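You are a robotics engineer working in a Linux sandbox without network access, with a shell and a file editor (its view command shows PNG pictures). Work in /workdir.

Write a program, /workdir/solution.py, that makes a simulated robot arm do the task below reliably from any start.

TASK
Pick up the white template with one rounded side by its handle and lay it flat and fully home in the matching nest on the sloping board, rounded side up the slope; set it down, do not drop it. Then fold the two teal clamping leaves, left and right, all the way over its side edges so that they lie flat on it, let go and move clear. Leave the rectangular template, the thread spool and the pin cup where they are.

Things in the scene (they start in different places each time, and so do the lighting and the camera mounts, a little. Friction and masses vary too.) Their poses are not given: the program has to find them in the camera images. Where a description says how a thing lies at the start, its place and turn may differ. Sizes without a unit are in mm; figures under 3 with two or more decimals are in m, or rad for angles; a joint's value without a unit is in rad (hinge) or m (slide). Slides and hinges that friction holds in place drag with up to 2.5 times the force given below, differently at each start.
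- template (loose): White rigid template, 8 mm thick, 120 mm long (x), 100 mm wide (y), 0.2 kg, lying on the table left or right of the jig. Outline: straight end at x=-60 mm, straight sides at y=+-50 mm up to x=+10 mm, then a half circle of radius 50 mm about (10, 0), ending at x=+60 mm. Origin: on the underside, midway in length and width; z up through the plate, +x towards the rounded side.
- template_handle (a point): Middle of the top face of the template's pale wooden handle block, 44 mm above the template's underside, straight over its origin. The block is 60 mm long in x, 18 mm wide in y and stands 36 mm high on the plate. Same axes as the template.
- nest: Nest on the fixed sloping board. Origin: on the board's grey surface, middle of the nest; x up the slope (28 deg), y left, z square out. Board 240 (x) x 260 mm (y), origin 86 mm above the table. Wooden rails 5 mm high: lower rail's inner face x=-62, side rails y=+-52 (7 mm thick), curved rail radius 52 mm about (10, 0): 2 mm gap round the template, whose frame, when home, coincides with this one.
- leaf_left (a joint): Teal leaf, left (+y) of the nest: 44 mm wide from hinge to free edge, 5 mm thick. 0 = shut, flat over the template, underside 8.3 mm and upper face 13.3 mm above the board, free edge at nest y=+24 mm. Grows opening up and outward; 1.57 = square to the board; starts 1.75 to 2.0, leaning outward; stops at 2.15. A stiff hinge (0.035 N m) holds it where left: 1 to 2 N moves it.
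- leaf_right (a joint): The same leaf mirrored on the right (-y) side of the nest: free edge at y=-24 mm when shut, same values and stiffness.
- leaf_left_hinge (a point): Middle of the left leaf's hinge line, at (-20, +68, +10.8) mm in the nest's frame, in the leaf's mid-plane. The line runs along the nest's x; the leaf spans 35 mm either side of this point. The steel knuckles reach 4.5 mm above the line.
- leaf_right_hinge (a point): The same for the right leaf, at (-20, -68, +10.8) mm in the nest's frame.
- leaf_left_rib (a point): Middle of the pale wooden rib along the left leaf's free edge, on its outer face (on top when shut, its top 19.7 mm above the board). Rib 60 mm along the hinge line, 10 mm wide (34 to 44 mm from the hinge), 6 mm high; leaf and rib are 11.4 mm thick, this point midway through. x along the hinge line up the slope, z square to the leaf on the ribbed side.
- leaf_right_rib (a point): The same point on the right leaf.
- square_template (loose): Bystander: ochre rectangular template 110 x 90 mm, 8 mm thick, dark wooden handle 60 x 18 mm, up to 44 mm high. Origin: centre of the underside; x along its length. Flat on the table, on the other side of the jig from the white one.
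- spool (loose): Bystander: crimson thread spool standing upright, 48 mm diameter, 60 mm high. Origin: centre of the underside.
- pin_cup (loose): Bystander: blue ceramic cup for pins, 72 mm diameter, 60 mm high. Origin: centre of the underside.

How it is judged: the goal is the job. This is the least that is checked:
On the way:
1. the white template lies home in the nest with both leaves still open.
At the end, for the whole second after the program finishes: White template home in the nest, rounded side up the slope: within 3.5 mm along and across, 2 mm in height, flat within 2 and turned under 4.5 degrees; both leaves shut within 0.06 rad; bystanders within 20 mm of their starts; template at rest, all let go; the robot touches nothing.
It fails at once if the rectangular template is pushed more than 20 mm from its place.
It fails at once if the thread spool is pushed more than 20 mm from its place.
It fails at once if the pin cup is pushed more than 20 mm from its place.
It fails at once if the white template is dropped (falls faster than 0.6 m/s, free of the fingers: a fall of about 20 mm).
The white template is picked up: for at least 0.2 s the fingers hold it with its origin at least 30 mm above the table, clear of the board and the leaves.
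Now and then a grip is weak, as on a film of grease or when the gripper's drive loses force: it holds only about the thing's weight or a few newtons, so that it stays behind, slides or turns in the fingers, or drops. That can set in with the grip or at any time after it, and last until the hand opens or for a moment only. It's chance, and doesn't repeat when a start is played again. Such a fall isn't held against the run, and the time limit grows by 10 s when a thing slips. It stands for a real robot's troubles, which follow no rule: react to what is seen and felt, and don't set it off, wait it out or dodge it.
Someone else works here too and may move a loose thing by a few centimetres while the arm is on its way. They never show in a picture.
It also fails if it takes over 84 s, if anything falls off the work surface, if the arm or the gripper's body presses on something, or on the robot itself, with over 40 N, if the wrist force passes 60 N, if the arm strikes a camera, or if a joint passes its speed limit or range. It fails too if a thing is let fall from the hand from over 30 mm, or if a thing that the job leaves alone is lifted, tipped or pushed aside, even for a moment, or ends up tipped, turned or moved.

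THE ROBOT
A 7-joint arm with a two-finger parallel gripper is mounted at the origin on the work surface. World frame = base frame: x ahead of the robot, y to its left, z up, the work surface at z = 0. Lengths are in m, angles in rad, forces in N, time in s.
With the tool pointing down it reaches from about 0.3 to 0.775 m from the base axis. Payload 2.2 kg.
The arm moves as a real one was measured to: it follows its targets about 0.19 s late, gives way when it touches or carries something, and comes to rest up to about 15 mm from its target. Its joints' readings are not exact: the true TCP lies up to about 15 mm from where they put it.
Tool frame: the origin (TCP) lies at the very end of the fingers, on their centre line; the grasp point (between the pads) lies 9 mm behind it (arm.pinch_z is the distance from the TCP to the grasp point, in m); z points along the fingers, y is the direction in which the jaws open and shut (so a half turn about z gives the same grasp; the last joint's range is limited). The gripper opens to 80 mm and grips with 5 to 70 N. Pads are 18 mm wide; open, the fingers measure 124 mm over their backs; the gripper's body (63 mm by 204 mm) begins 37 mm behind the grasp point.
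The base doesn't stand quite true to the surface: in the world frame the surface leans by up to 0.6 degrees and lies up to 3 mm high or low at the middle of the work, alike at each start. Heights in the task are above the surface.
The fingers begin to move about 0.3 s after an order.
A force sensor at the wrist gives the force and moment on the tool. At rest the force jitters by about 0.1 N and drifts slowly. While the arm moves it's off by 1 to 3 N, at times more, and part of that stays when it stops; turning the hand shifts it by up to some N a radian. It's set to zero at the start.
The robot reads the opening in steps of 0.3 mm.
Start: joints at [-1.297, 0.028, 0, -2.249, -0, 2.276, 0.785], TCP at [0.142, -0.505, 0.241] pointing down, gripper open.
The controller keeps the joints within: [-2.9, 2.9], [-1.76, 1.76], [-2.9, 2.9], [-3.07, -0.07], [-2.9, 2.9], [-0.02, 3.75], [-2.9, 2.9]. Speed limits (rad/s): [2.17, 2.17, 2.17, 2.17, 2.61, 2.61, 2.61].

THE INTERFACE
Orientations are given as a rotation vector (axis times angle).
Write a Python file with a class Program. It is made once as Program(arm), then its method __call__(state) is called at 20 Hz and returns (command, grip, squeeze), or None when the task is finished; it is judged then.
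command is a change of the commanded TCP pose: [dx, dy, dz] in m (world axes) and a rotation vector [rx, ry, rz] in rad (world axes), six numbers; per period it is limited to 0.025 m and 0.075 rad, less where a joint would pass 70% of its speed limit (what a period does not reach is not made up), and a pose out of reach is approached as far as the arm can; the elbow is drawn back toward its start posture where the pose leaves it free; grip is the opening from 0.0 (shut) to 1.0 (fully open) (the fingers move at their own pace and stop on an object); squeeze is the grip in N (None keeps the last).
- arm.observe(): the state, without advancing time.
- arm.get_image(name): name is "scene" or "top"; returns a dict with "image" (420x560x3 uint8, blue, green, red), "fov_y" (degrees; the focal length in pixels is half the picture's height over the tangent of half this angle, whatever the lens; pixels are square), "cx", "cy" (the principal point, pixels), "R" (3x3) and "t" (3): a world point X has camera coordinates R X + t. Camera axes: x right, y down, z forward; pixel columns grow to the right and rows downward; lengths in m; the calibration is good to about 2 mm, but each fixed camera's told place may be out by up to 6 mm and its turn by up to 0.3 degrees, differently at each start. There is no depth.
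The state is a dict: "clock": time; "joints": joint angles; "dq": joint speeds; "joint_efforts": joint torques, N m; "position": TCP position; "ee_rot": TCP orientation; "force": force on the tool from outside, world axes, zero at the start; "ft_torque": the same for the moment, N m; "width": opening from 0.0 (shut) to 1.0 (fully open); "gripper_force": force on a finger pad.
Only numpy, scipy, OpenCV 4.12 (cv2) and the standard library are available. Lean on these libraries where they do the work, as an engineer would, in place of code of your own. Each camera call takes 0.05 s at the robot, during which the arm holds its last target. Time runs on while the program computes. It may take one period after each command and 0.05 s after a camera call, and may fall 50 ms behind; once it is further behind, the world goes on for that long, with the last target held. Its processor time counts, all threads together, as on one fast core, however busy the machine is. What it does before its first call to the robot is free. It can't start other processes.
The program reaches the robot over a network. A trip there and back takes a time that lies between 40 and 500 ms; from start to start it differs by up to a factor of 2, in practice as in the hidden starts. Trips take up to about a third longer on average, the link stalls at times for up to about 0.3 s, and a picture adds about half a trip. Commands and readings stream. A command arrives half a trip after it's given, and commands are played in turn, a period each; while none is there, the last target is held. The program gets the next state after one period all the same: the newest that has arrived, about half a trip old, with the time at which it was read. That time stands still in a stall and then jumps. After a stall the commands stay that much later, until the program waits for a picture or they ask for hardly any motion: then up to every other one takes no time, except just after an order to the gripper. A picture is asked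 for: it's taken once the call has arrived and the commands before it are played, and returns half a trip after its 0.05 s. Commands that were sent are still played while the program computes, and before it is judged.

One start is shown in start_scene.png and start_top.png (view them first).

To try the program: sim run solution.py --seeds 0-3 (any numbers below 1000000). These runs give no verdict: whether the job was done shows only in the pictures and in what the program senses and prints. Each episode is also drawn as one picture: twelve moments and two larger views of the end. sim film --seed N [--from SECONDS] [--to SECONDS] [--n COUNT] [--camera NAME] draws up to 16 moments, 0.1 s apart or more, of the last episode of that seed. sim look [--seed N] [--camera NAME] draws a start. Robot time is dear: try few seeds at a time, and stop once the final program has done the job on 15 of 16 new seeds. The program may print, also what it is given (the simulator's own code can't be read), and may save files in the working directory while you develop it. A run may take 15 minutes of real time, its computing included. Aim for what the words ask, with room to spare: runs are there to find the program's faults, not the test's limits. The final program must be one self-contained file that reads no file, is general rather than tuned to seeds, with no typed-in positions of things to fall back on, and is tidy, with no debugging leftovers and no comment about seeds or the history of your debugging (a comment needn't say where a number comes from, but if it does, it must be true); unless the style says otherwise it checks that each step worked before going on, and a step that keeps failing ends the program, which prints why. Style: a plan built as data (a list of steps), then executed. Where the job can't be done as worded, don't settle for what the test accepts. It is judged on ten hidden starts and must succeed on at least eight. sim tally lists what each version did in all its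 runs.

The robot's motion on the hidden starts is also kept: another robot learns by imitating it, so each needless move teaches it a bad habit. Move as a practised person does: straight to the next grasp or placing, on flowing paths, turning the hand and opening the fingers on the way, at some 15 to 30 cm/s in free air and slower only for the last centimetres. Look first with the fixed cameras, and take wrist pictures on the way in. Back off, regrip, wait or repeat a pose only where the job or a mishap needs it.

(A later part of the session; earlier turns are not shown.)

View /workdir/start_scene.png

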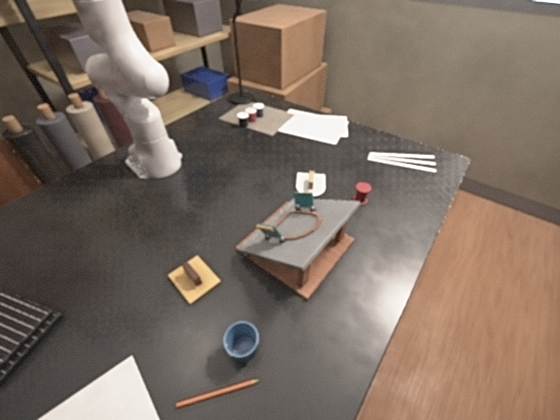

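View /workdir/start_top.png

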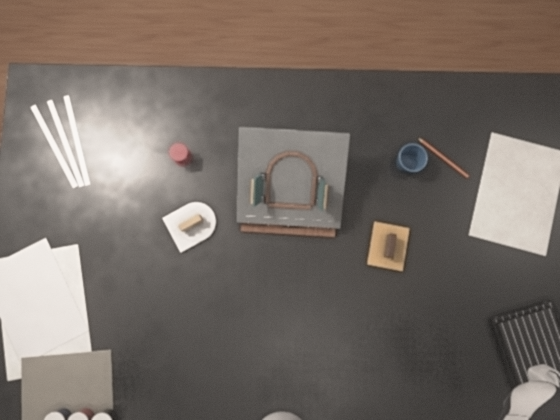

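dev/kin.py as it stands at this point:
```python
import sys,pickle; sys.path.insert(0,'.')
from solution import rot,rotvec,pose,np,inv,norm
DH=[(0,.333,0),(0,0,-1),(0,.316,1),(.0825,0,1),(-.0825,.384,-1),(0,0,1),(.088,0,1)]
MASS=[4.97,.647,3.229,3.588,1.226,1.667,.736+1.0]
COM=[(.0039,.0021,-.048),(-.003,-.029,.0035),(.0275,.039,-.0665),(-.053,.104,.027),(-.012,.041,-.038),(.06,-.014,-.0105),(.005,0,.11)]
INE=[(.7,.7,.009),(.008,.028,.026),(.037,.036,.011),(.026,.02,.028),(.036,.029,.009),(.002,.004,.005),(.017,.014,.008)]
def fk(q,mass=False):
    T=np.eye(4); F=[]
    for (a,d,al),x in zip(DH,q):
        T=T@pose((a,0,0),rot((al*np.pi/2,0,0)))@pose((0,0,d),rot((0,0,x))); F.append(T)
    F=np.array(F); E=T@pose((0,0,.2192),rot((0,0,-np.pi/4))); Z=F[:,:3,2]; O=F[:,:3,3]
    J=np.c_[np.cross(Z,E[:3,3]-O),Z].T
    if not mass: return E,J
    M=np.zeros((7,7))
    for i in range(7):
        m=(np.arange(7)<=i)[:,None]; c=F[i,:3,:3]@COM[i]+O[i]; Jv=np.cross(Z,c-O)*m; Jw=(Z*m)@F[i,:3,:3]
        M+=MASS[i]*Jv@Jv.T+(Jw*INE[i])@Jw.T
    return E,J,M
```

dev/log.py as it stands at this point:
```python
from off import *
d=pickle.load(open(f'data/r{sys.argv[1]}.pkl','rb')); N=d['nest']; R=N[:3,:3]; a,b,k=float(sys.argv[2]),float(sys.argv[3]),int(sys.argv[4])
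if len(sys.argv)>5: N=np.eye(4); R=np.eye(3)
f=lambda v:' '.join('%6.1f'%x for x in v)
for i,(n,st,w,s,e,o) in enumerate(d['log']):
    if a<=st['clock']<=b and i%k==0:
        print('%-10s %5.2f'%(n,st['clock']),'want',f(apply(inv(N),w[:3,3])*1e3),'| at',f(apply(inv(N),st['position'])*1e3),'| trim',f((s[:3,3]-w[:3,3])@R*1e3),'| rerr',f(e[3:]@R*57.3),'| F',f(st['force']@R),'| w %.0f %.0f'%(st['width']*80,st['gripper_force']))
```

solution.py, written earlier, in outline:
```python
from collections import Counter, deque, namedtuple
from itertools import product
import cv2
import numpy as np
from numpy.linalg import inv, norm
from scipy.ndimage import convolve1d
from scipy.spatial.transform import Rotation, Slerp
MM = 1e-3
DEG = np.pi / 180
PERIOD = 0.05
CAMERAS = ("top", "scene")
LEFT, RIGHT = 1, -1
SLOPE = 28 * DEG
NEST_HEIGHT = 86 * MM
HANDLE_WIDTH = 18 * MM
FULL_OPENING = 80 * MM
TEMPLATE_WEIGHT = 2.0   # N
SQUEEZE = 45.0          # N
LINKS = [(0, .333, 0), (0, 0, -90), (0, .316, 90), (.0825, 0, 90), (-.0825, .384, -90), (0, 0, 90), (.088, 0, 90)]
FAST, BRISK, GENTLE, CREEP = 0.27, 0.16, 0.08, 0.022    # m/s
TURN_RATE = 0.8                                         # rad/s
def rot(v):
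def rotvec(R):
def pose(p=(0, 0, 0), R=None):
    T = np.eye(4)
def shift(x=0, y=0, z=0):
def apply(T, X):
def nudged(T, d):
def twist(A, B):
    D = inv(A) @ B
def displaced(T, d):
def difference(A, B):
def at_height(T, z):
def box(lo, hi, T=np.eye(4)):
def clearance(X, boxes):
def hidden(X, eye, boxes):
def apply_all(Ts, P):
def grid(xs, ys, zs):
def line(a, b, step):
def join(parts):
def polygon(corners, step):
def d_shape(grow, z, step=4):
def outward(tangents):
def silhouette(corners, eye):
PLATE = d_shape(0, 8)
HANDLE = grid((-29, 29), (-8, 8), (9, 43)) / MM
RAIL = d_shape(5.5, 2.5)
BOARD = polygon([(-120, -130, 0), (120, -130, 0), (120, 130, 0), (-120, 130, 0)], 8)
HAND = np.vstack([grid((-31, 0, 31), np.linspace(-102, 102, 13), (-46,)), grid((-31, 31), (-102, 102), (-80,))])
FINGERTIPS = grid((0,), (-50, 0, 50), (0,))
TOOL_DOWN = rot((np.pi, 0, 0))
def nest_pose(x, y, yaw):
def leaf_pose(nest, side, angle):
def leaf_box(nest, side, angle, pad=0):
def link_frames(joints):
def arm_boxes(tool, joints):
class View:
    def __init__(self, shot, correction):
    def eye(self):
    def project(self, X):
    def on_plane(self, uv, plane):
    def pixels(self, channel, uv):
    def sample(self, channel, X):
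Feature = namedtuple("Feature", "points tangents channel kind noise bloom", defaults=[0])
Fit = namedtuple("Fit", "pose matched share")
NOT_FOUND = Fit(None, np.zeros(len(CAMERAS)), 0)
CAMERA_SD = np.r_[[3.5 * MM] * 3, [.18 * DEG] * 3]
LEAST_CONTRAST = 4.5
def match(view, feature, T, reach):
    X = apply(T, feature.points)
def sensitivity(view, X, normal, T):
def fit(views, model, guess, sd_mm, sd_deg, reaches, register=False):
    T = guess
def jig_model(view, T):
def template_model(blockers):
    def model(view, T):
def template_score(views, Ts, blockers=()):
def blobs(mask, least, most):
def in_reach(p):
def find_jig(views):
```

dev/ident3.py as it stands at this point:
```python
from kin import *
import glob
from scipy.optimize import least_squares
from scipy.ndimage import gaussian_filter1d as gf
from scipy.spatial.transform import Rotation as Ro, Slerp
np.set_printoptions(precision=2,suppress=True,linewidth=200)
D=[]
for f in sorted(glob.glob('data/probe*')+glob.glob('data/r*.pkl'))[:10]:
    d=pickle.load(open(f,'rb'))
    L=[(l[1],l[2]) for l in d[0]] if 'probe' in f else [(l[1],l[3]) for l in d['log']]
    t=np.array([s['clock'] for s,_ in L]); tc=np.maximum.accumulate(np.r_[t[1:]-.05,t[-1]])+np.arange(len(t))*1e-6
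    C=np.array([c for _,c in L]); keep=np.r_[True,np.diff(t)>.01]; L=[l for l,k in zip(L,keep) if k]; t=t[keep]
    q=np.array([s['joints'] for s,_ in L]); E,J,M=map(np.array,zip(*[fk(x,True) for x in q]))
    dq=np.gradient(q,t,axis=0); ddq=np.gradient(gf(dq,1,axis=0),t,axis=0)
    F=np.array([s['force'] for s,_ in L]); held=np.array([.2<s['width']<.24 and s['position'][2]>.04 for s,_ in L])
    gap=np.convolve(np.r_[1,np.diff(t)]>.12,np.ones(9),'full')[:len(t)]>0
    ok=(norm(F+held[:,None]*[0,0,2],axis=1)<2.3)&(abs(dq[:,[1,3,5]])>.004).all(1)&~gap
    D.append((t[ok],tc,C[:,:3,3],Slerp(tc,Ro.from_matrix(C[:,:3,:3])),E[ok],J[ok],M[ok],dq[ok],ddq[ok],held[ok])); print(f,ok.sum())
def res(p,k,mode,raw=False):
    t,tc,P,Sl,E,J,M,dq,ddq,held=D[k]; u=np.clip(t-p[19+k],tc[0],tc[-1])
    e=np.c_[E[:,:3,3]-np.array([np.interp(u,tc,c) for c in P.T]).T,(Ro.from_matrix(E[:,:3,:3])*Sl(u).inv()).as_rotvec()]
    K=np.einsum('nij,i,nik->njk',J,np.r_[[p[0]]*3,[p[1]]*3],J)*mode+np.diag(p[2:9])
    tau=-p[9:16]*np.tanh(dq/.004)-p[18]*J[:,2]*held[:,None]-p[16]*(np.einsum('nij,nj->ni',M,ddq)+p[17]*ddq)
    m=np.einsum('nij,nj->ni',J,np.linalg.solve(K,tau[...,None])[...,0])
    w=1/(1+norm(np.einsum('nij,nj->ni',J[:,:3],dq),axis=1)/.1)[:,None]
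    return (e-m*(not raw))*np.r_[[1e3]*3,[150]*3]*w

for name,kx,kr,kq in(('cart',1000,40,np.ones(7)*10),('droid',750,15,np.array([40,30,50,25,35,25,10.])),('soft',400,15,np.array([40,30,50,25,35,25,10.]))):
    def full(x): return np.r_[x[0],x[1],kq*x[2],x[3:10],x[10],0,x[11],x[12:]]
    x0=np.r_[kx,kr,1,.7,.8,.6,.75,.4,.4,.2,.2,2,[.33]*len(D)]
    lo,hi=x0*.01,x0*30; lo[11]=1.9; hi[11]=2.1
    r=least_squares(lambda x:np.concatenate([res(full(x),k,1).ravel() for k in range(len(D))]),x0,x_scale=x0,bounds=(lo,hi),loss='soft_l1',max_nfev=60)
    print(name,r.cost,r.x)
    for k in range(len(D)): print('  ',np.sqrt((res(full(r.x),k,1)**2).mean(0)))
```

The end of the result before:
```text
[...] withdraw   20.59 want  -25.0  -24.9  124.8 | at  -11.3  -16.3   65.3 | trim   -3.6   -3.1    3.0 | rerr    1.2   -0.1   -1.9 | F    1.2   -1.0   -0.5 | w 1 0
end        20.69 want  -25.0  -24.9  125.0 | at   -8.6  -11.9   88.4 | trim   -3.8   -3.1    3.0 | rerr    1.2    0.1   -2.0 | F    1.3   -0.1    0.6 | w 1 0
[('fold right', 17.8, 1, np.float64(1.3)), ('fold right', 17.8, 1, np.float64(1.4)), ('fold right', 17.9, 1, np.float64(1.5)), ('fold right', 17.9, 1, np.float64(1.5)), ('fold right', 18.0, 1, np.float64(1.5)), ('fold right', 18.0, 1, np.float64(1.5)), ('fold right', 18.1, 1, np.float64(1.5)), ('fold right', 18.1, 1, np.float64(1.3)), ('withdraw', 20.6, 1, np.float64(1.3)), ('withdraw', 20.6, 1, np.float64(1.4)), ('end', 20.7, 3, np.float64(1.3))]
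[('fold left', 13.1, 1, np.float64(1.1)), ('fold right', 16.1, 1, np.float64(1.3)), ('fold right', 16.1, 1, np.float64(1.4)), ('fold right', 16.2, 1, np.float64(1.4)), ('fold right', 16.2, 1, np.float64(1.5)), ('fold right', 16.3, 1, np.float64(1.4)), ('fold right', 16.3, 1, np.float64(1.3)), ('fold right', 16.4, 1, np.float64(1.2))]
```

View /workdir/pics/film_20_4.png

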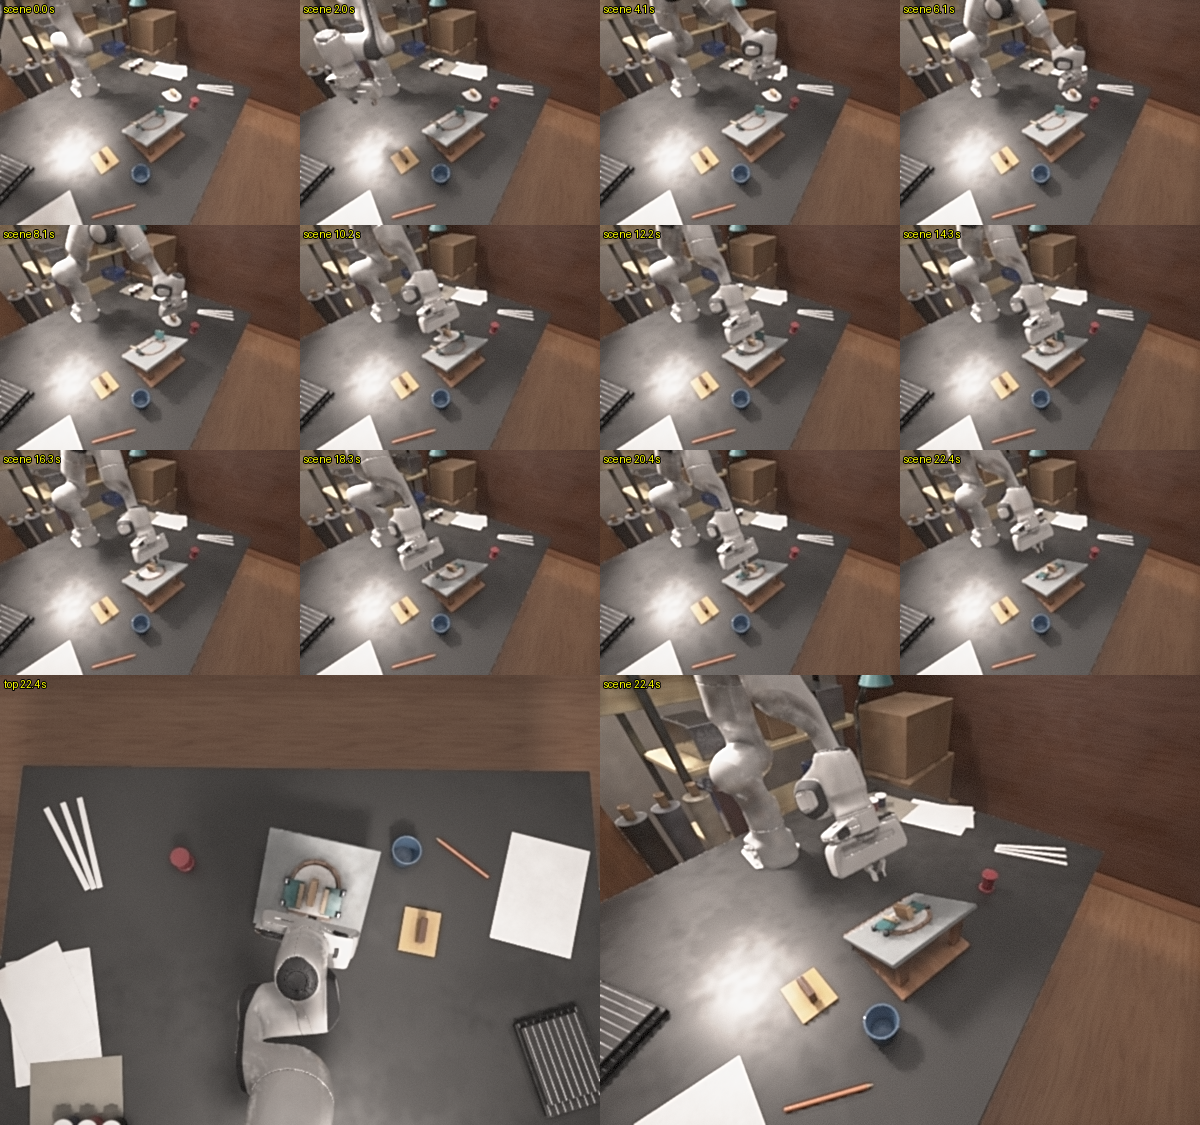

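```bash
cd /workdir; python3 - <<'E'
import sys; sys.path.insert(0,'dev')
from kin import *
from solution import difference
np.set_printoptions(precision=2,suppress=True,linewidth=200)
d=pickle.load(open('data/r7070.pkl','rb')); L=d['log']
for i in range(8,len(L),6):
    n,st,w,s,e,o=L[i]; E,J=fk(st['joints']); v=difference(L[i-8][3],L[i-6][3])/.1
    print('%-10s %5.1f'%(n,st['clock']),st['joints'],st['dq'],np.linalg.pinv(J)@v,'%.3f'%np.linalg.svd(J)[1][-1])
E
python3 dev/log.py 7070 4.2 8 2 w | cut -c1-160
```

```text
reach        0.7 [-1.3   0.03  0.   -2.25 -0.    2.28  0.79] [ 0.   -0.    0.   -0.01 -0.    0.    0.  ] [ 0.   -0.03  0.   -0.04 -0.    0.03  0.  ] 0.213
reach        1.0 [-1.28 -0.    0.02 -2.3   0.    2.31  0.79] [ 0.12 -0.21  0.13 -0.35 -0.    0.13  0.09] [ 0.1  -0.24  0.1  -0.36 -0.04  0.15  0.14] 0.216
reach        1.3 [-1.22 -0.09  0.07 -2.44 -0.    2.35  0.84] [ 0.26 -0.38  0.22 -0.53  0.    0.14  0.2 ] [ 0.22 -0.39  0.22 -0.55  0.06  0.16  0.14] 0.223
reach        1.6 [-1.13 -0.2   0.13 -2.59  0.03  2.39  0.89] [ 0.35 -0.35  0.22 -0.46  0.17  0.12  0.18] [ 0.3  -0.32  0.25 -0.44  0.24  0.14  0.14] 0.218
reach        1.9 [-1.01 -0.29  0.21 -2.71  0.08  2.42  0.96] [ 0.44 -0.23  0.25 -0.31  0.18  0.1   0.27] [ 0.36 -0.2   0.32 -0.28  0.2   0.1   0.24] 0.199
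reach        2.2 [-0.88 -0.34  0.29 -2.78  0.14  2.45  1.05] [ 0.47 -0.06  0.29 -0.14  0.17  0.1   0.33] [ 0.39 -0.03  0.36 -0.11  0.21  0.1   0.3 ] 0.182
reach        2.5 [-0.74 -0.34  0.38 -2.8   0.18  2.48  1.16] [ 0.43  0.02  0.31 -0.01  0.1   0.09  0.39] [0.34 0.14 0.39 0.05 0.14 0.11 0.35] 0.169
reach        2.8 [-0.62 -0.3   0.46 -2.79  0.19  2.53  1.28] [ 0.38  0.3   0.25  0.12 -0.    0.16  0.4 ] [0.23 0.43 0.4  0.23 0.02 0.14 0.37] 0.156
reach        3.1 [-0.51 -0.18  0.53 -2.71  0.16  2.55  1.41] [ 0.34  0.44  0.19  0.38 -0.35 -0.    0.55] [ 0.15  0.48  0.38  0.42 -0.21 -0.02  0.46] 0.146
reach        3.4 [-0.4  -0.04  0.56 -2.59  0.02  2.55  1.59] [ 0.42  0.51  0.04  0.42 -0.51  0.01  0.62] [ 0.19  0.52  0.28  0.42 -0.49  0.02  0.62] 0.136
reach        3.7 [-0.26  0.12  0.56 -2.45 -0.13  2.55  1.76] [ 0.54  0.55 -0.12  0.53 -0.42  0.    0.47] [ 0.35  0.59  0.06  0.56 -0.55 -0.1   0.56] 0.144
reach        4.0 [-0.12  0.25  0.52 -2.3  -0.2   2.51  1.85] [ 0.58  0.56 -0.19  0.73 -0.24 -0.35  0.26] [ 0.42  0.61 -0.01  0.78 -0.4  -0.45  0.38] 0.167
reach        4.3 [ 0.05  0.42  0.45 -2.08 -0.26  2.43  1.9 ] [ 0.19  0.27 -0.11  0.27 -0.08 -0.05  0.02] [ 0.33  0.51 -0.08  0.54 -0.27 -0.09  0.18] 0.185
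reach        4.6 [ 0.13  0.51  0.4  -2.   -0.29  2.44  1.91] [ 0.33  0.28 -0.24  0.21 -0.05  0.13  0.05] [ 0.08  0.17 -0.07  0.04 -0.11  0.15  0.08] 0.185
pick         5.4 [ 0.2   0.57  0.33 -1.96 -0.28  2.48  1.91] [ 0.05 -0.   -0.05  0.    0.04  0.03 -0.01] [-0.09 -0.03  0.07 -0.05  0.08  0.03 -0.12] 0.186
pick         5.7 [ 0.25  0.58  0.28 -1.97 -0.27  2.51  1.91] [ 0.17  0.08 -0.18 -0.05  0.04  0.18  0.  ] [ 0.08  0.08 -0.1  -0.09 -0.11  0.21  0.15] 0.188
pick         6.0 [ 0.28  0.62  0.24 -1.97 -0.25  2.56  1.91] [ 0.08  0.13 -0.1  -0.    0.07  0.12 -0.08] [-0.    0.18 -0.01  0.09 -0.02  0.07 -0.04] 0.189
pick         6.3 [ 0.31  0.65  0.21 -1.97 -0.23  2.58  1.89] [ 0.09  0.07 -0.1   0.04  0.06  0.06 -0.05] [ 0.02  0.09 -0.03  0.03 -0.03  0.06  0.02] 0.189
pick         6.6 [ 0.34  0.66  0.19 -1.96 -0.21  2.59  1.87] [ 0.08  0.   -0.08  0.    0.07  0.02 -0.04] [ 0.01  0.   -0.01 -0.   -0.01  0.02  0.01] 0.189
pick         6.9 [ 0.36  0.66  0.17 -1.96 -0.19  2.6   1.86] [ 0.07 -0.   -0.06  0.    0.06  0.02 -0.04] [ 0.   -0.03 -0.   -0.03 -0.01  0.01  0.01] 0.189
pick         7.2 [ 0.37  0.66  0.15 -1.96 -0.17  2.6   1.85] [ 0.05 -0.   -0.05 -0.    0.06  0.01 -0.04] [ 0.   -0.03 -0.   -0.03 -0.    0.01  0.  ] 0.189
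pick         7.5 [ 0.39  0.66  0.14 -1.96 -0.15  2.6   1.84] [ 0.05 -0.01 -0.05  0.    0.05  0.   -0.04] [ 0.   -0.01 -0.   -0.02 -0.    0.01  0.  ] 0.189
carry        7.8 [ 0.4   0.66  0.12 -1.96 -0.14  2.6   1.83] [ 0.04 -0.   -0.04 -0.    0.05 -0.   -0.03] [ 0.   -0.01 -0.   -0.01 -0.    0.01  0.  ] 0.189
carry        8.1 [ 0.42  0.65  0.11 -1.96 -0.12  2.6   1.82] [ 0.03 -0.07 -0.03 -0.01  0.05 -0.03 -0.04] [-0.01 -0.15  0.01 -0.06  0.01 -0.13 -0.  ] 0.189
carry        8.4 [ 0.42  0.58  0.11 -1.97 -0.1   2.54  1.81] [ 0.01 -0.33 -0.   -0.04  0.08 -0.29 -0.05] [-0.03 -0.32  0.04 -0.08  0.05 -0.25 -0.03] 0.190
carry        8.7 [ 0.42  0.48  0.1  -1.99 -0.09  2.48  1.78] [-0.   -0.36 -0.1  -0.2   0.   -0.01 -0.15] [-0.08 -0.34 -0.   -0.16  0.   -0.12 -0.11] 0.191
carry        9.0 [ 0.42  0.37  0.03 -2.12 -0.12  2.57  1.71] [-0.11 -0.34 -0.3  -0.55 -0.28  0.51 -0.27] [-0.15 -0.38 -0.22 -0.56 -0.32  0.5  -0.23] 0.204
carry        9.3 [ 0.36  0.27 -0.06 -2.28 -0.22  2.73  1.62] [-0.2  -0.28 -0.31 -0.46 -0.4   0.54 -0.26] [-0.19 -0.27 -0.29 -0.44 -0.39  0.54 -0.25] 0.205
carry        9.6 [ 0.3   0.21 -0.15 -2.39 -0.34  2.89  1.55] [-0.25 -0.18 -0.32 -0.32 -0.41  0.57 -0.29] [-0.24 -0.15 -0.32 -0.29 -0.4   0.57 -0.29] 0.149
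carry        9.9 [ 0.21  0.17 -0.24 -2.47 -0.44  3.06  1.44] [-0.31  0.01 -0.2  -0.14 -0.17  0.53 -0.4 ] [-0.34  0.04 -0.19 -0.1  -0.18  0.57 -0.43] 0.089
carry       10.2 [ 0.16  0.22 -0.27 -2.46 -0.45  3.16  1.36] [-0.01  0.32 -0.04  0.16 -0.    0.18 -0.05] [-0.04  0.47 -0.04  0.35 -0.01  0.16 -0.03] 0.073
carry       10.5 [ 0.16  0.32 -0.27 -2.41 -0.43  3.21  1.36] [ 0.    0.26  0.01  0.15  0.12  0.1  -0.04] [-0.04  0.23  0.05  0.14  0.07  0.08  0.05] 0.091
seat        11.1 [ 0.17  0.36 -0.27 -2.38 -0.38  3.22  1.33] [-0.   -0.   -0.   -0.    0.    0.   -0.01] [ 0.04  0.03 -0.04  0.02  0.    0.01  0.02] 0.103
seat        11.4 [ 0.18  0.37 -0.27 -2.38 -0.36  3.22  1.31] [ 0.06  0.03 -0.02 -0.    0.12  0.03 -0.08] [ 0.06  0.05 -0.05  0.03  0.01  0.02  0.03] 0.105
seat        11.7 [ 0.19  0.39 -0.27 -2.38 -0.32  3.24  1.29] [ 0.02  0.09  0.    0.03  0.12  0.05 -0.08] [ 0.01  0.09 -0.01  0.04  0.01  0.05  0.01] 0.111
seat        12.0 [ 0.19  0.41 -0.27 -2.37 -0.29  3.25  1.26] [ 0.01  0.04  0.    0.02  0.1   0.03 -0.09] [-0.    0.04 -0.    0.02  0.    0.02  0.  ] 0.118
seat        12.3 [ 0.19  0.42 -0.27 -2.37 -0.26  3.25  1.24] [ 0.    0.04  0.    0.03  0.08  0.01 -0.08] [-0.04  0.09  0.03  0.08  0.01  0.01 -0.  ] 0.121
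release     12.6 [ 0.19  0.43 -0.27 -2.36 -0.24  3.26  1.21] [-0.    0.03  0.02  0.02  0.09  0.01 -0.08] [-0.06  0.07  0.05  0.05 -0.    0.02 -0.  ] 0.126
release     13.3 [ 0.19  0.43 -0.26 -2.35 -0.21  3.26  1.19] [-0.    0.    0.01  0.    0.05  0.   -0.04] [ 0.1  -0.14 -0.11 -0.1  -0.01 -0.04 -0.01] 0.128
fold left   13.9 [ 0.19  0.44 -0.26 -2.35 -0.18  3.27  1.16] [ 0.    0.    0.    0.    0.01 -0.   -0.  ] [ 0.01  0.01 -0.01 -0.    0.    0.01  0.  ] 0.130
fold left   14.2 [ 0.19  0.44 -0.26 -2.35 -0.17  3.27  1.15] [ 0.11 -0.07 -0.07 -0.04  0.07 -0.   -0.03] [ 0.11 -0.27 -0.08 -0.2  -0.   -0.15  0.  ] 0.130
fold left   14.5 [ 0.29  0.34 -0.34 -2.4  -0.16  3.21  1.15] [ 0.55 -0.46 -0.47 -0.22 -0.   -0.28  0.  ] [ 0.41 -0.49 -0.36 -0.28 -0.06 -0.25  0.06] 0.109
fold left   14.8 [ 0.54  0.27 -0.5  -2.44 -0.17  3.15  1.26] [ 0.89  0.05 -0.37  0.   -0.02 -0.12  0.58] [ 0.99  0.29 -0.53  0.17 -0.07 -0.03  0.64] 0.088
fold left   15.1 [ 0.71  0.34 -0.54 -2.39 -0.17  3.13  1.4 ] [0.14 0.4  0.03 0.26 0.   0.06 0.23] [0.2  0.47 0.03 0.26 0.1  0.25 0.26] 0.108
fold left   15.4 [ 0.66  0.45 -0.5  -2.33 -0.17  3.18  1.41] [-0.3   0.21  0.14  0.03  0.    0.24 -0.03] [-0.33  0.13  0.21  0.05 -0.02  0.15 -0.12] 0.132
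fold left   15.7 [ 0.58  0.44 -0.46 -2.36 -0.17  3.23  1.37] [-0.22 -0.14  0.11 -0.12  0.    0.04 -0.17] [-0.25 -0.15  0.09 -0.15 -0.09  0.07 -0.13] 0.129
fold left   16.0 [ 0.5   0.42 -0.43 -2.39 -0.17  3.25  1.31] [-0.3   0.    0.14 -0.05  0.    0.07 -0.15] [-0.26  0.01  0.11 -0.04 -0.05  0.08 -0.08] 0.124
fold left   16.3 [ 0.43  0.45 -0.39 -2.38 -0.17  3.27  1.29] [-0.15  0.14  0.09  0.11  0.   -0.   -0.01] [-0.19  0.29  0.14  0.28  0.03 -0.02  0.03] 0.132
fold left   16.6 [ 0.4   0.49 -0.37 -2.35 -0.16  3.27  1.28] [-0.04 -0.02  0.04 -0.04  0.05  0.08 -0.06] [-0.07  0.09  0.06  0.06 -0.    0.03 -0.  ] 0.142
fold right  16.9 [ 0.39  0.49 -0.35 -2.35 -0.15  3.28  1.26] [-0.02 -0.    0.03 -0.    0.06  0.01 -0.06] [-0.04  0.04  0.03  0.03 -0.    0.02 -0.  ] 0.142
fold right  17.2 [ 0.41  0.48 -0.37 -2.35 -0.12  3.28  1.25] [ 0.25 -0.1  -0.24 -0.06  0.06 -0.1  -0.03] [ 0.36 -0.51 -0.29 -0.33  0.01 -0.41 -0.01] 0.141
fold right  17.5 [ 0.54  0.39 -0.49 -2.4  -0.12  3.21  1.25] [ 0.5  -0.47 -0.48 -0.26 -0.   -0.23 -0.03] [ 0.38 -0.45 -0.4  -0.3  -0.08 -0.17 -0.02] 0.115
fold right  17.8 [ 0.43  0.27 -0.45 -2.5  -0.12  3.22  1.14] [-1.29 -0.23  0.77 -0.27 -0.03  0.19 -0.55] [-1.4  -0.19  0.85 -0.24 -0.12  0.31 -0.55] 0.083
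fold right  18.1 [-0.01  0.23 -0.17 -2.54 -0.18  3.25  1.02] [-1.5  -0.03  1.02 -0.04 -0.28  0.07 -0.3 ] [-1.6  -0.    1.04 -0.03 -0.24  0.1  -0.4 ] 0.077
fold right  18.4 [-0.23  0.27 -0.04 -2.52 -0.21  3.28  0.95] [-0.06  0.35  0.02  0.22 -0.    0.13 -0.04] [-0.02  0.49 -0.02  0.31  0.01  0.17 -0.01] 0.087
fold right  18.7 [-0.21  0.33 -0.06 -2.49 -0.18  3.31  0.95] [ 0.24 -0.   -0.18 -0.01  0.19  0.   -0.  ] [ 0.42 -0.02 -0.23 -0.03  0.17  0.01  0.1 ] 0.104
fold right  19.0 [-0.12  0.32 -0.13 -2.49 -0.12  3.31  0.94] [ 0.33 -0.06 -0.21 -0.06  0.19  0.01 -0.02] [ 0.42 -0.02 -0.23 -0.05  0.14  0.03  0.06] 0.105
fold right  19.3 [-0.01  0.31 -0.15 -2.51 -0.08  3.31  0.94] [0.44 0.22 0.04 0.19 0.17 0.01 0.07] [ 0.27  0.23 -0.11  0.18  0.1   0.02  0.05] 0.101
fold right  19.6 [ 0.06  0.43 -0.15 -2.41 -0.04  3.32  0.96] [ 0.02  0.02 -0.01 -0.08  0.04  0.28 -0.03] [-0.03  0.16  0.04  0.12 -0.02  0.04 -0.  ] 0.134
withdraw    19.9 [ 0.05  0.43 -0.14 -2.42 -0.04  3.33  0.96] [-0.05 -0.    0.05 -0.    0.01  0.01 -0.  ] [-0.13  0.04  0.07  0.02 -0.06  0.04 -0.03] 0.134
withdraw    20.2 [ 0.07  0.43 -0.16 -2.42 -0.03  3.33  0.96] [ 0.23 -0.03 -0.09 -0.    0.07 -0.08  0.  ] [ 0.25 -0.49 -0.19 -0.32  0.07 -0.36 -0.01] 0.133
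withdraw    20.5 [ 0.21  0.35 -0.28 -2.45 -0.01  3.26  0.96] [ 0.87 -0.52 -0.81 -0.28 -0.01 -0.29  0.03] [ 0.64 -0.67 -0.59 -0.44  0.04 -0.28  0.02] 0.111
reach       4.22 want  525.1  307.9   96.6 | at  505.9  266.5  130.9 | trim    5.6    3.8   -5.0 | rerr   -0.1   -0.6   -0.4 | F    1.9    1.4    0.2 | w 80 0
reach       4.33 want  525.8  309.7   89.5 | at  510.0  278.2  124.7 | trim    5.6    4.0   -5.3 | rerr   -0.2   -0.9   -0.2 | F    0.7    0.5   -0.6 | w 80 0
reach       4.42 want  525.8  309.9   85.5 | at  514.3  284.1  120.1 | trim    5.6    4.0   -5.3 | rerr   -0.1   -0.9   -0.4 | F    0.9   -0.7    0.3 | w 80 0
reach       4.53 want  525.8  309.9   84.1 | at  519.8  293.0  113.7 | trim    5.1    4.0   -4.9 | rerr   -0.1   -0.7   -0.2 | F    1.3    0.0    0.1 | w 80 0
reach       4.63 want  525.8  309.9   83.8 | at  522.9  301.1  105.2 | trim    4.4    3.6   -3.9 | rerr    0.0   -0.6   -0.1 | F    1.6    0.2    0.4 | w 80 0
pick        5.22 want  525.8  309.7   83.1 | at  528.2  308.3   80.1 | trim    3.6    3.5   -4.2 | rerr    0.0   -0.3    0.2 | F    1.0   -0.0   -0.3 | w 80 0
pick        5.32 want  525.4  309.0   79.2 | at  528.4  308.4   80.3 | trim    3.1    3.8   -5.1 | rerr   -0.0   -0.3    0.2 | F    0.7   -0.1    0.3 | w 80 0
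pick        5.41 want  525.0  308.0   71.9 | at  528.5  308.6   80.2 | trim    1.7    3.6   -5.0 | rerr   -0.0   -0.2    0.3 | F    0.7   -0.0    0.1 | w 80 0
pick        5.52 want  524.7  307.4   63.2 | at  529.1  308.6   79.5 | trim    0.8    3.6   -4.6 | rerr   -0.0   -0.1    0.3 | F    0.9   -0.0    0.1 | w 80 0
pick        5.62 want  524.6  307.4   55.1 | at  529.7  308.7   77.3 | trim    0.8    3.9   -4.4 | rerr    0.1    0.2    0.3 | F    0.9    0.1    0.6 | w 80 0
pick        5.72 want  524.6  307.4   47.9 | at  529.2  308.5   72.1 | trim    1.5    4.2   -4.5 | rerr    0.1    0.5    0.2 | F    1.0   -0.4    1.1 | w 80 0
pick        5.82 want  524.5  307.4   42.0 | at  527.5  308.3   64.6 | trim    2.5    4.5   -4.7 | rerr    0.2    0.5    0.1 | F    0.4   -0.7    0.6 | w 80 0
pick        5.91 want  524.5  307.4   37.5 | at  526.1  308.2   56.9 | trim    3.1    4.7   -4.9 | rerr    0.1    0.3    0.3 | F    0.3   -0.1    0.0 | w 80 0
pick        6.02 want  524.5  307.4   33.6 | at  524.6  307.5   48.2 | trim    3.3    4.8   -5.0 | rerr    0.0    0.0    0.3 | F    0.9    0.0    0.2 | w 80 0
pick        6.12 want  524.4  307.4   30.7 | at  523.7  306.5   41.3 | trim    3.4    4.8   -5.2 | rerr   -0.0   -0.2    0.3 | F    0.4   -0.3   -0.5 | w 80 0
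pick        6.22 want  524.4  307.4   29.2 | at  523.6  305.8   36.0 | trim    3.5    4.9   -5.2 | rerr   -0.0   -0.3    0.2 | F    1.0   -0.1    0.1 | w 80 0
pick        6.32 want  524.4  307.4   28.9 | at  523.9  305.8   32.1 | trim    3.4    4.9   -5.2 | rerr   -0.0   -0.3    0.2 | F    0.5   -0.5    0.2 | w 80 0
pick        6.42 want  524.4  307.4   28.9 | at  524.1  306.1   29.2 | trim    3.1    4.8   -4.7 | rerr   -0.0   -0.3    0.2 | F    0.8   -0.6   -0.0 | w 80 0
pick        6.51 want  524.4  307.4   28.9 | at  524.3  306.5   27.4 | trim    2.8    4.7   -4.0 | rerr   -0.0   -0.3    0.1 | F    0.8   -0.2   -0.1 | w 80 0
pick        6.61 want  524.4  307.4   28.9 | at  524.4  306.9   26.5 | trim    2.4    4.5   -3.2 | rerr   -0.0   -0.3    0.1 | F    0.6   -0.2    0.3 | w 80 0
pick        6.71 want  524.4  307.4   28.9 | at  524.6  307.2   26.3 | trim    2.1    4.4   -2.4 | rerr   -0.0   -0.2    0.1 | F    0.6   -0.4    0.3 | w 80 0
pick        6.82 want  524.4  307.4   28.9 | at  524.8  307.6   26.1 | trim    1.7    4.2   -1.7 | rerr   -0.0   -0.1    0.1 | F    0.8   -0.2   -0.1 | w 80 0
pick        6.92 want  524.4  307.4   28.9 | at  524.9  307.8   25.9 | trim    1.4    3.9   -0.9 | rerr   -0.1   -0.1    0.0 | F    0.8   -0.4    0.2 | w 80 0
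pick        7.02 want  524.4  307.4   28.9 | at  525.0  308.0   25.6 | trim    1.0    3.7   -0.1 | rerr   -0.1   -0.0    0.0 | F    0.8   -0.3    0.3 | w 77 0
pick        7.12 want  524.4  307.4   28.9 | at  525.1  308.1   25.4 | trim    0.8    3.5    0.2 | rerr   -0.1    0.0    0.0 | F    0.7   -0.4    0.0 | w 68 0
pick        7.22 want  524.4  307.4   28.9 | at  525.2  308.2   25.2 | trim    0.5    3.4    0.5 | rerr   -0.1    0.0    0.0 | F    0.8   -0.4    0.2 | w 58 0
pick        7.32 want  524.4  307.4   28.9 | at  525.3  308.3   25.1 | trim    0.3    3.3    0.8 | rerr   -0.1    0.1    0.0 | F    0.8   -0.4    0.4 | w 48 0
pick        7.41 want  524.4  307.4   28.9 | at  525.4  308.3   25.0 | trim    0.1    3.1    1.1 | rerr   -0.1    0.1   -0.0 | F    0.9   -0.3    0.1 | w 39 0
pick        7.52 want  524.4  307.4   28.9 | at  525.5  308.4   25.2 | trim   -0.0    3.0    1.3 | rerr   -0.1    0.1   -0.0 | F    0.5   -0.4    0.0 | w 28 0
pick        7.62 want  524.4  307.4   28.9 | at  525.6  308.8   25.4 | trim   -0.2    2.9    1.6 | rerr   -0.2    0.2   -0.0 | F    0.5   -1.5    1.2 | w 18 4
carry       7.72 want  524.4  307.4   29.2 | at  525.6  308.8   25.4 | trim   -0.4    2.7    4.8 | rerr   -0.1    0.2   -0.0 | F    0.8    0.1   -0.3 | w 18 45
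carry       7.82 want  524.4  307.4   31.3 | at  525.6  308.8   25.5 | trim   -1.6    1.9    8.6 | rerr   -0.1    0.2   -0.0 | F    1.4    0.1   -0.4 | w 18 45
carry       7.92 want  524.4  307.4   37.1 | at  525.7  308.8   25.6 | trim   -4.1    0.4   12.3 | rerr   -0.1    0.2   -0.0 | F    0.7   -0.1   -2.2 | w 18 45
```

```bash
cd /workdir; mkdir -p data/old; python3 - <<'E'
s=open('dev/ident3.py').read()
s=s.replace("ok=(norm(F","lim=t<(17.5 if '7070' in f else 15.8 if '6853' in f else 99)\n    ok=lim&(norm(F").replace(",('soft',400,15,np.array([40,30,50,25,35,25,10.]))","").replace("lo[11]=1.9; hi[11]=2.1","lo[11]=1.; hi[11]=4")
s=s.replace("print('  ',np.sqrt((res(full(r.x),k,1)**2).mean(0)))","print('  ',np.sqrt((res(full(r.x),k,1)**2).mean(0)),res(full(r.x),k,1).mean(0))")
open('dev/ident3.py','w').write(s)
E
python3 dev/ident3.py
```

```text
data/probe_606.pkl 175
data/probe_663.pkl 137
data/r0543.pkl 146
data/r6011.pkl 95
data/r6853.pkl 136
data/r7070.pkl 170
cart 1613.4770758910831 [483.15  19.28   1.72   0.46   0.97   0.01   1.08   0.55   0.85   0.47   0.23   4.     0.31   0.31   0.31   0.33   0.33   0.32]
   [1.61 0.92 1.73 0.39 0.49 0.24] [ 0.76 -0.64 -0.75 -0.13  0.11 -0.02]
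   [1.33 0.63 1.06 0.51 0.45 0.4 ] [ 0.65 -0.03  0.15 -0.38  0.   -0.13]
   [1.42 1.4  1.71 0.74 0.49 0.69] [ 1.1  -1.15 -0.84 -0.41  0.06  0.1 ]
   [1.4  1.21 1.15 0.37 0.32 0.33] [ 0.65  0.12  0.3  -0.08 -0.04  0.05]
   [1.45 1.23 1.03 0.37 0.4  0.41] [ 0.63  0.12  0.08 -0.07 -0.02  0.1 ]
   [1.8  1.16 1.44 0.42 0.5  0.44] [ 0.91 -0.61 -0.46 -0.1  -0.03  0.03]
droid 1627.5463941850235 [478.29  19.14   0.64   0.54   1.02   0.01   1.04   0.67   0.81   0.2    0.23   4.     0.31   0.31   0.31   0.33   0.33   0.32]
   [1.61 0.96 1.73 0.43 0.53 0.26] [ 0.74 -0.68 -0.75 -0.19  0.09  0.01]
   [1.34 0.63 1.06 0.52 0.44 0.34] [ 0.67 -0.05  0.15 -0.35 -0.02 -0.05]
   [1.39 1.35 1.72 0.72 0.53 0.8 ] [ 1.06 -1.1  -0.84 -0.31  0.09  0.19]
   [1.41 1.24 1.15 0.37 0.33 0.31] [ 0.67  0.16  0.3  -0.04 -0.05  0.05]
   [1.46 1.23 1.04 0.38 0.4  0.38] [ 0.65  0.16  0.08 -0.02 -0.03  0.12]
   [1.8  1.13 1.45 0.41 0.53 0.44] [ 0.9  -0.58 -0.47 -0.08 -0.04  0.06]
```

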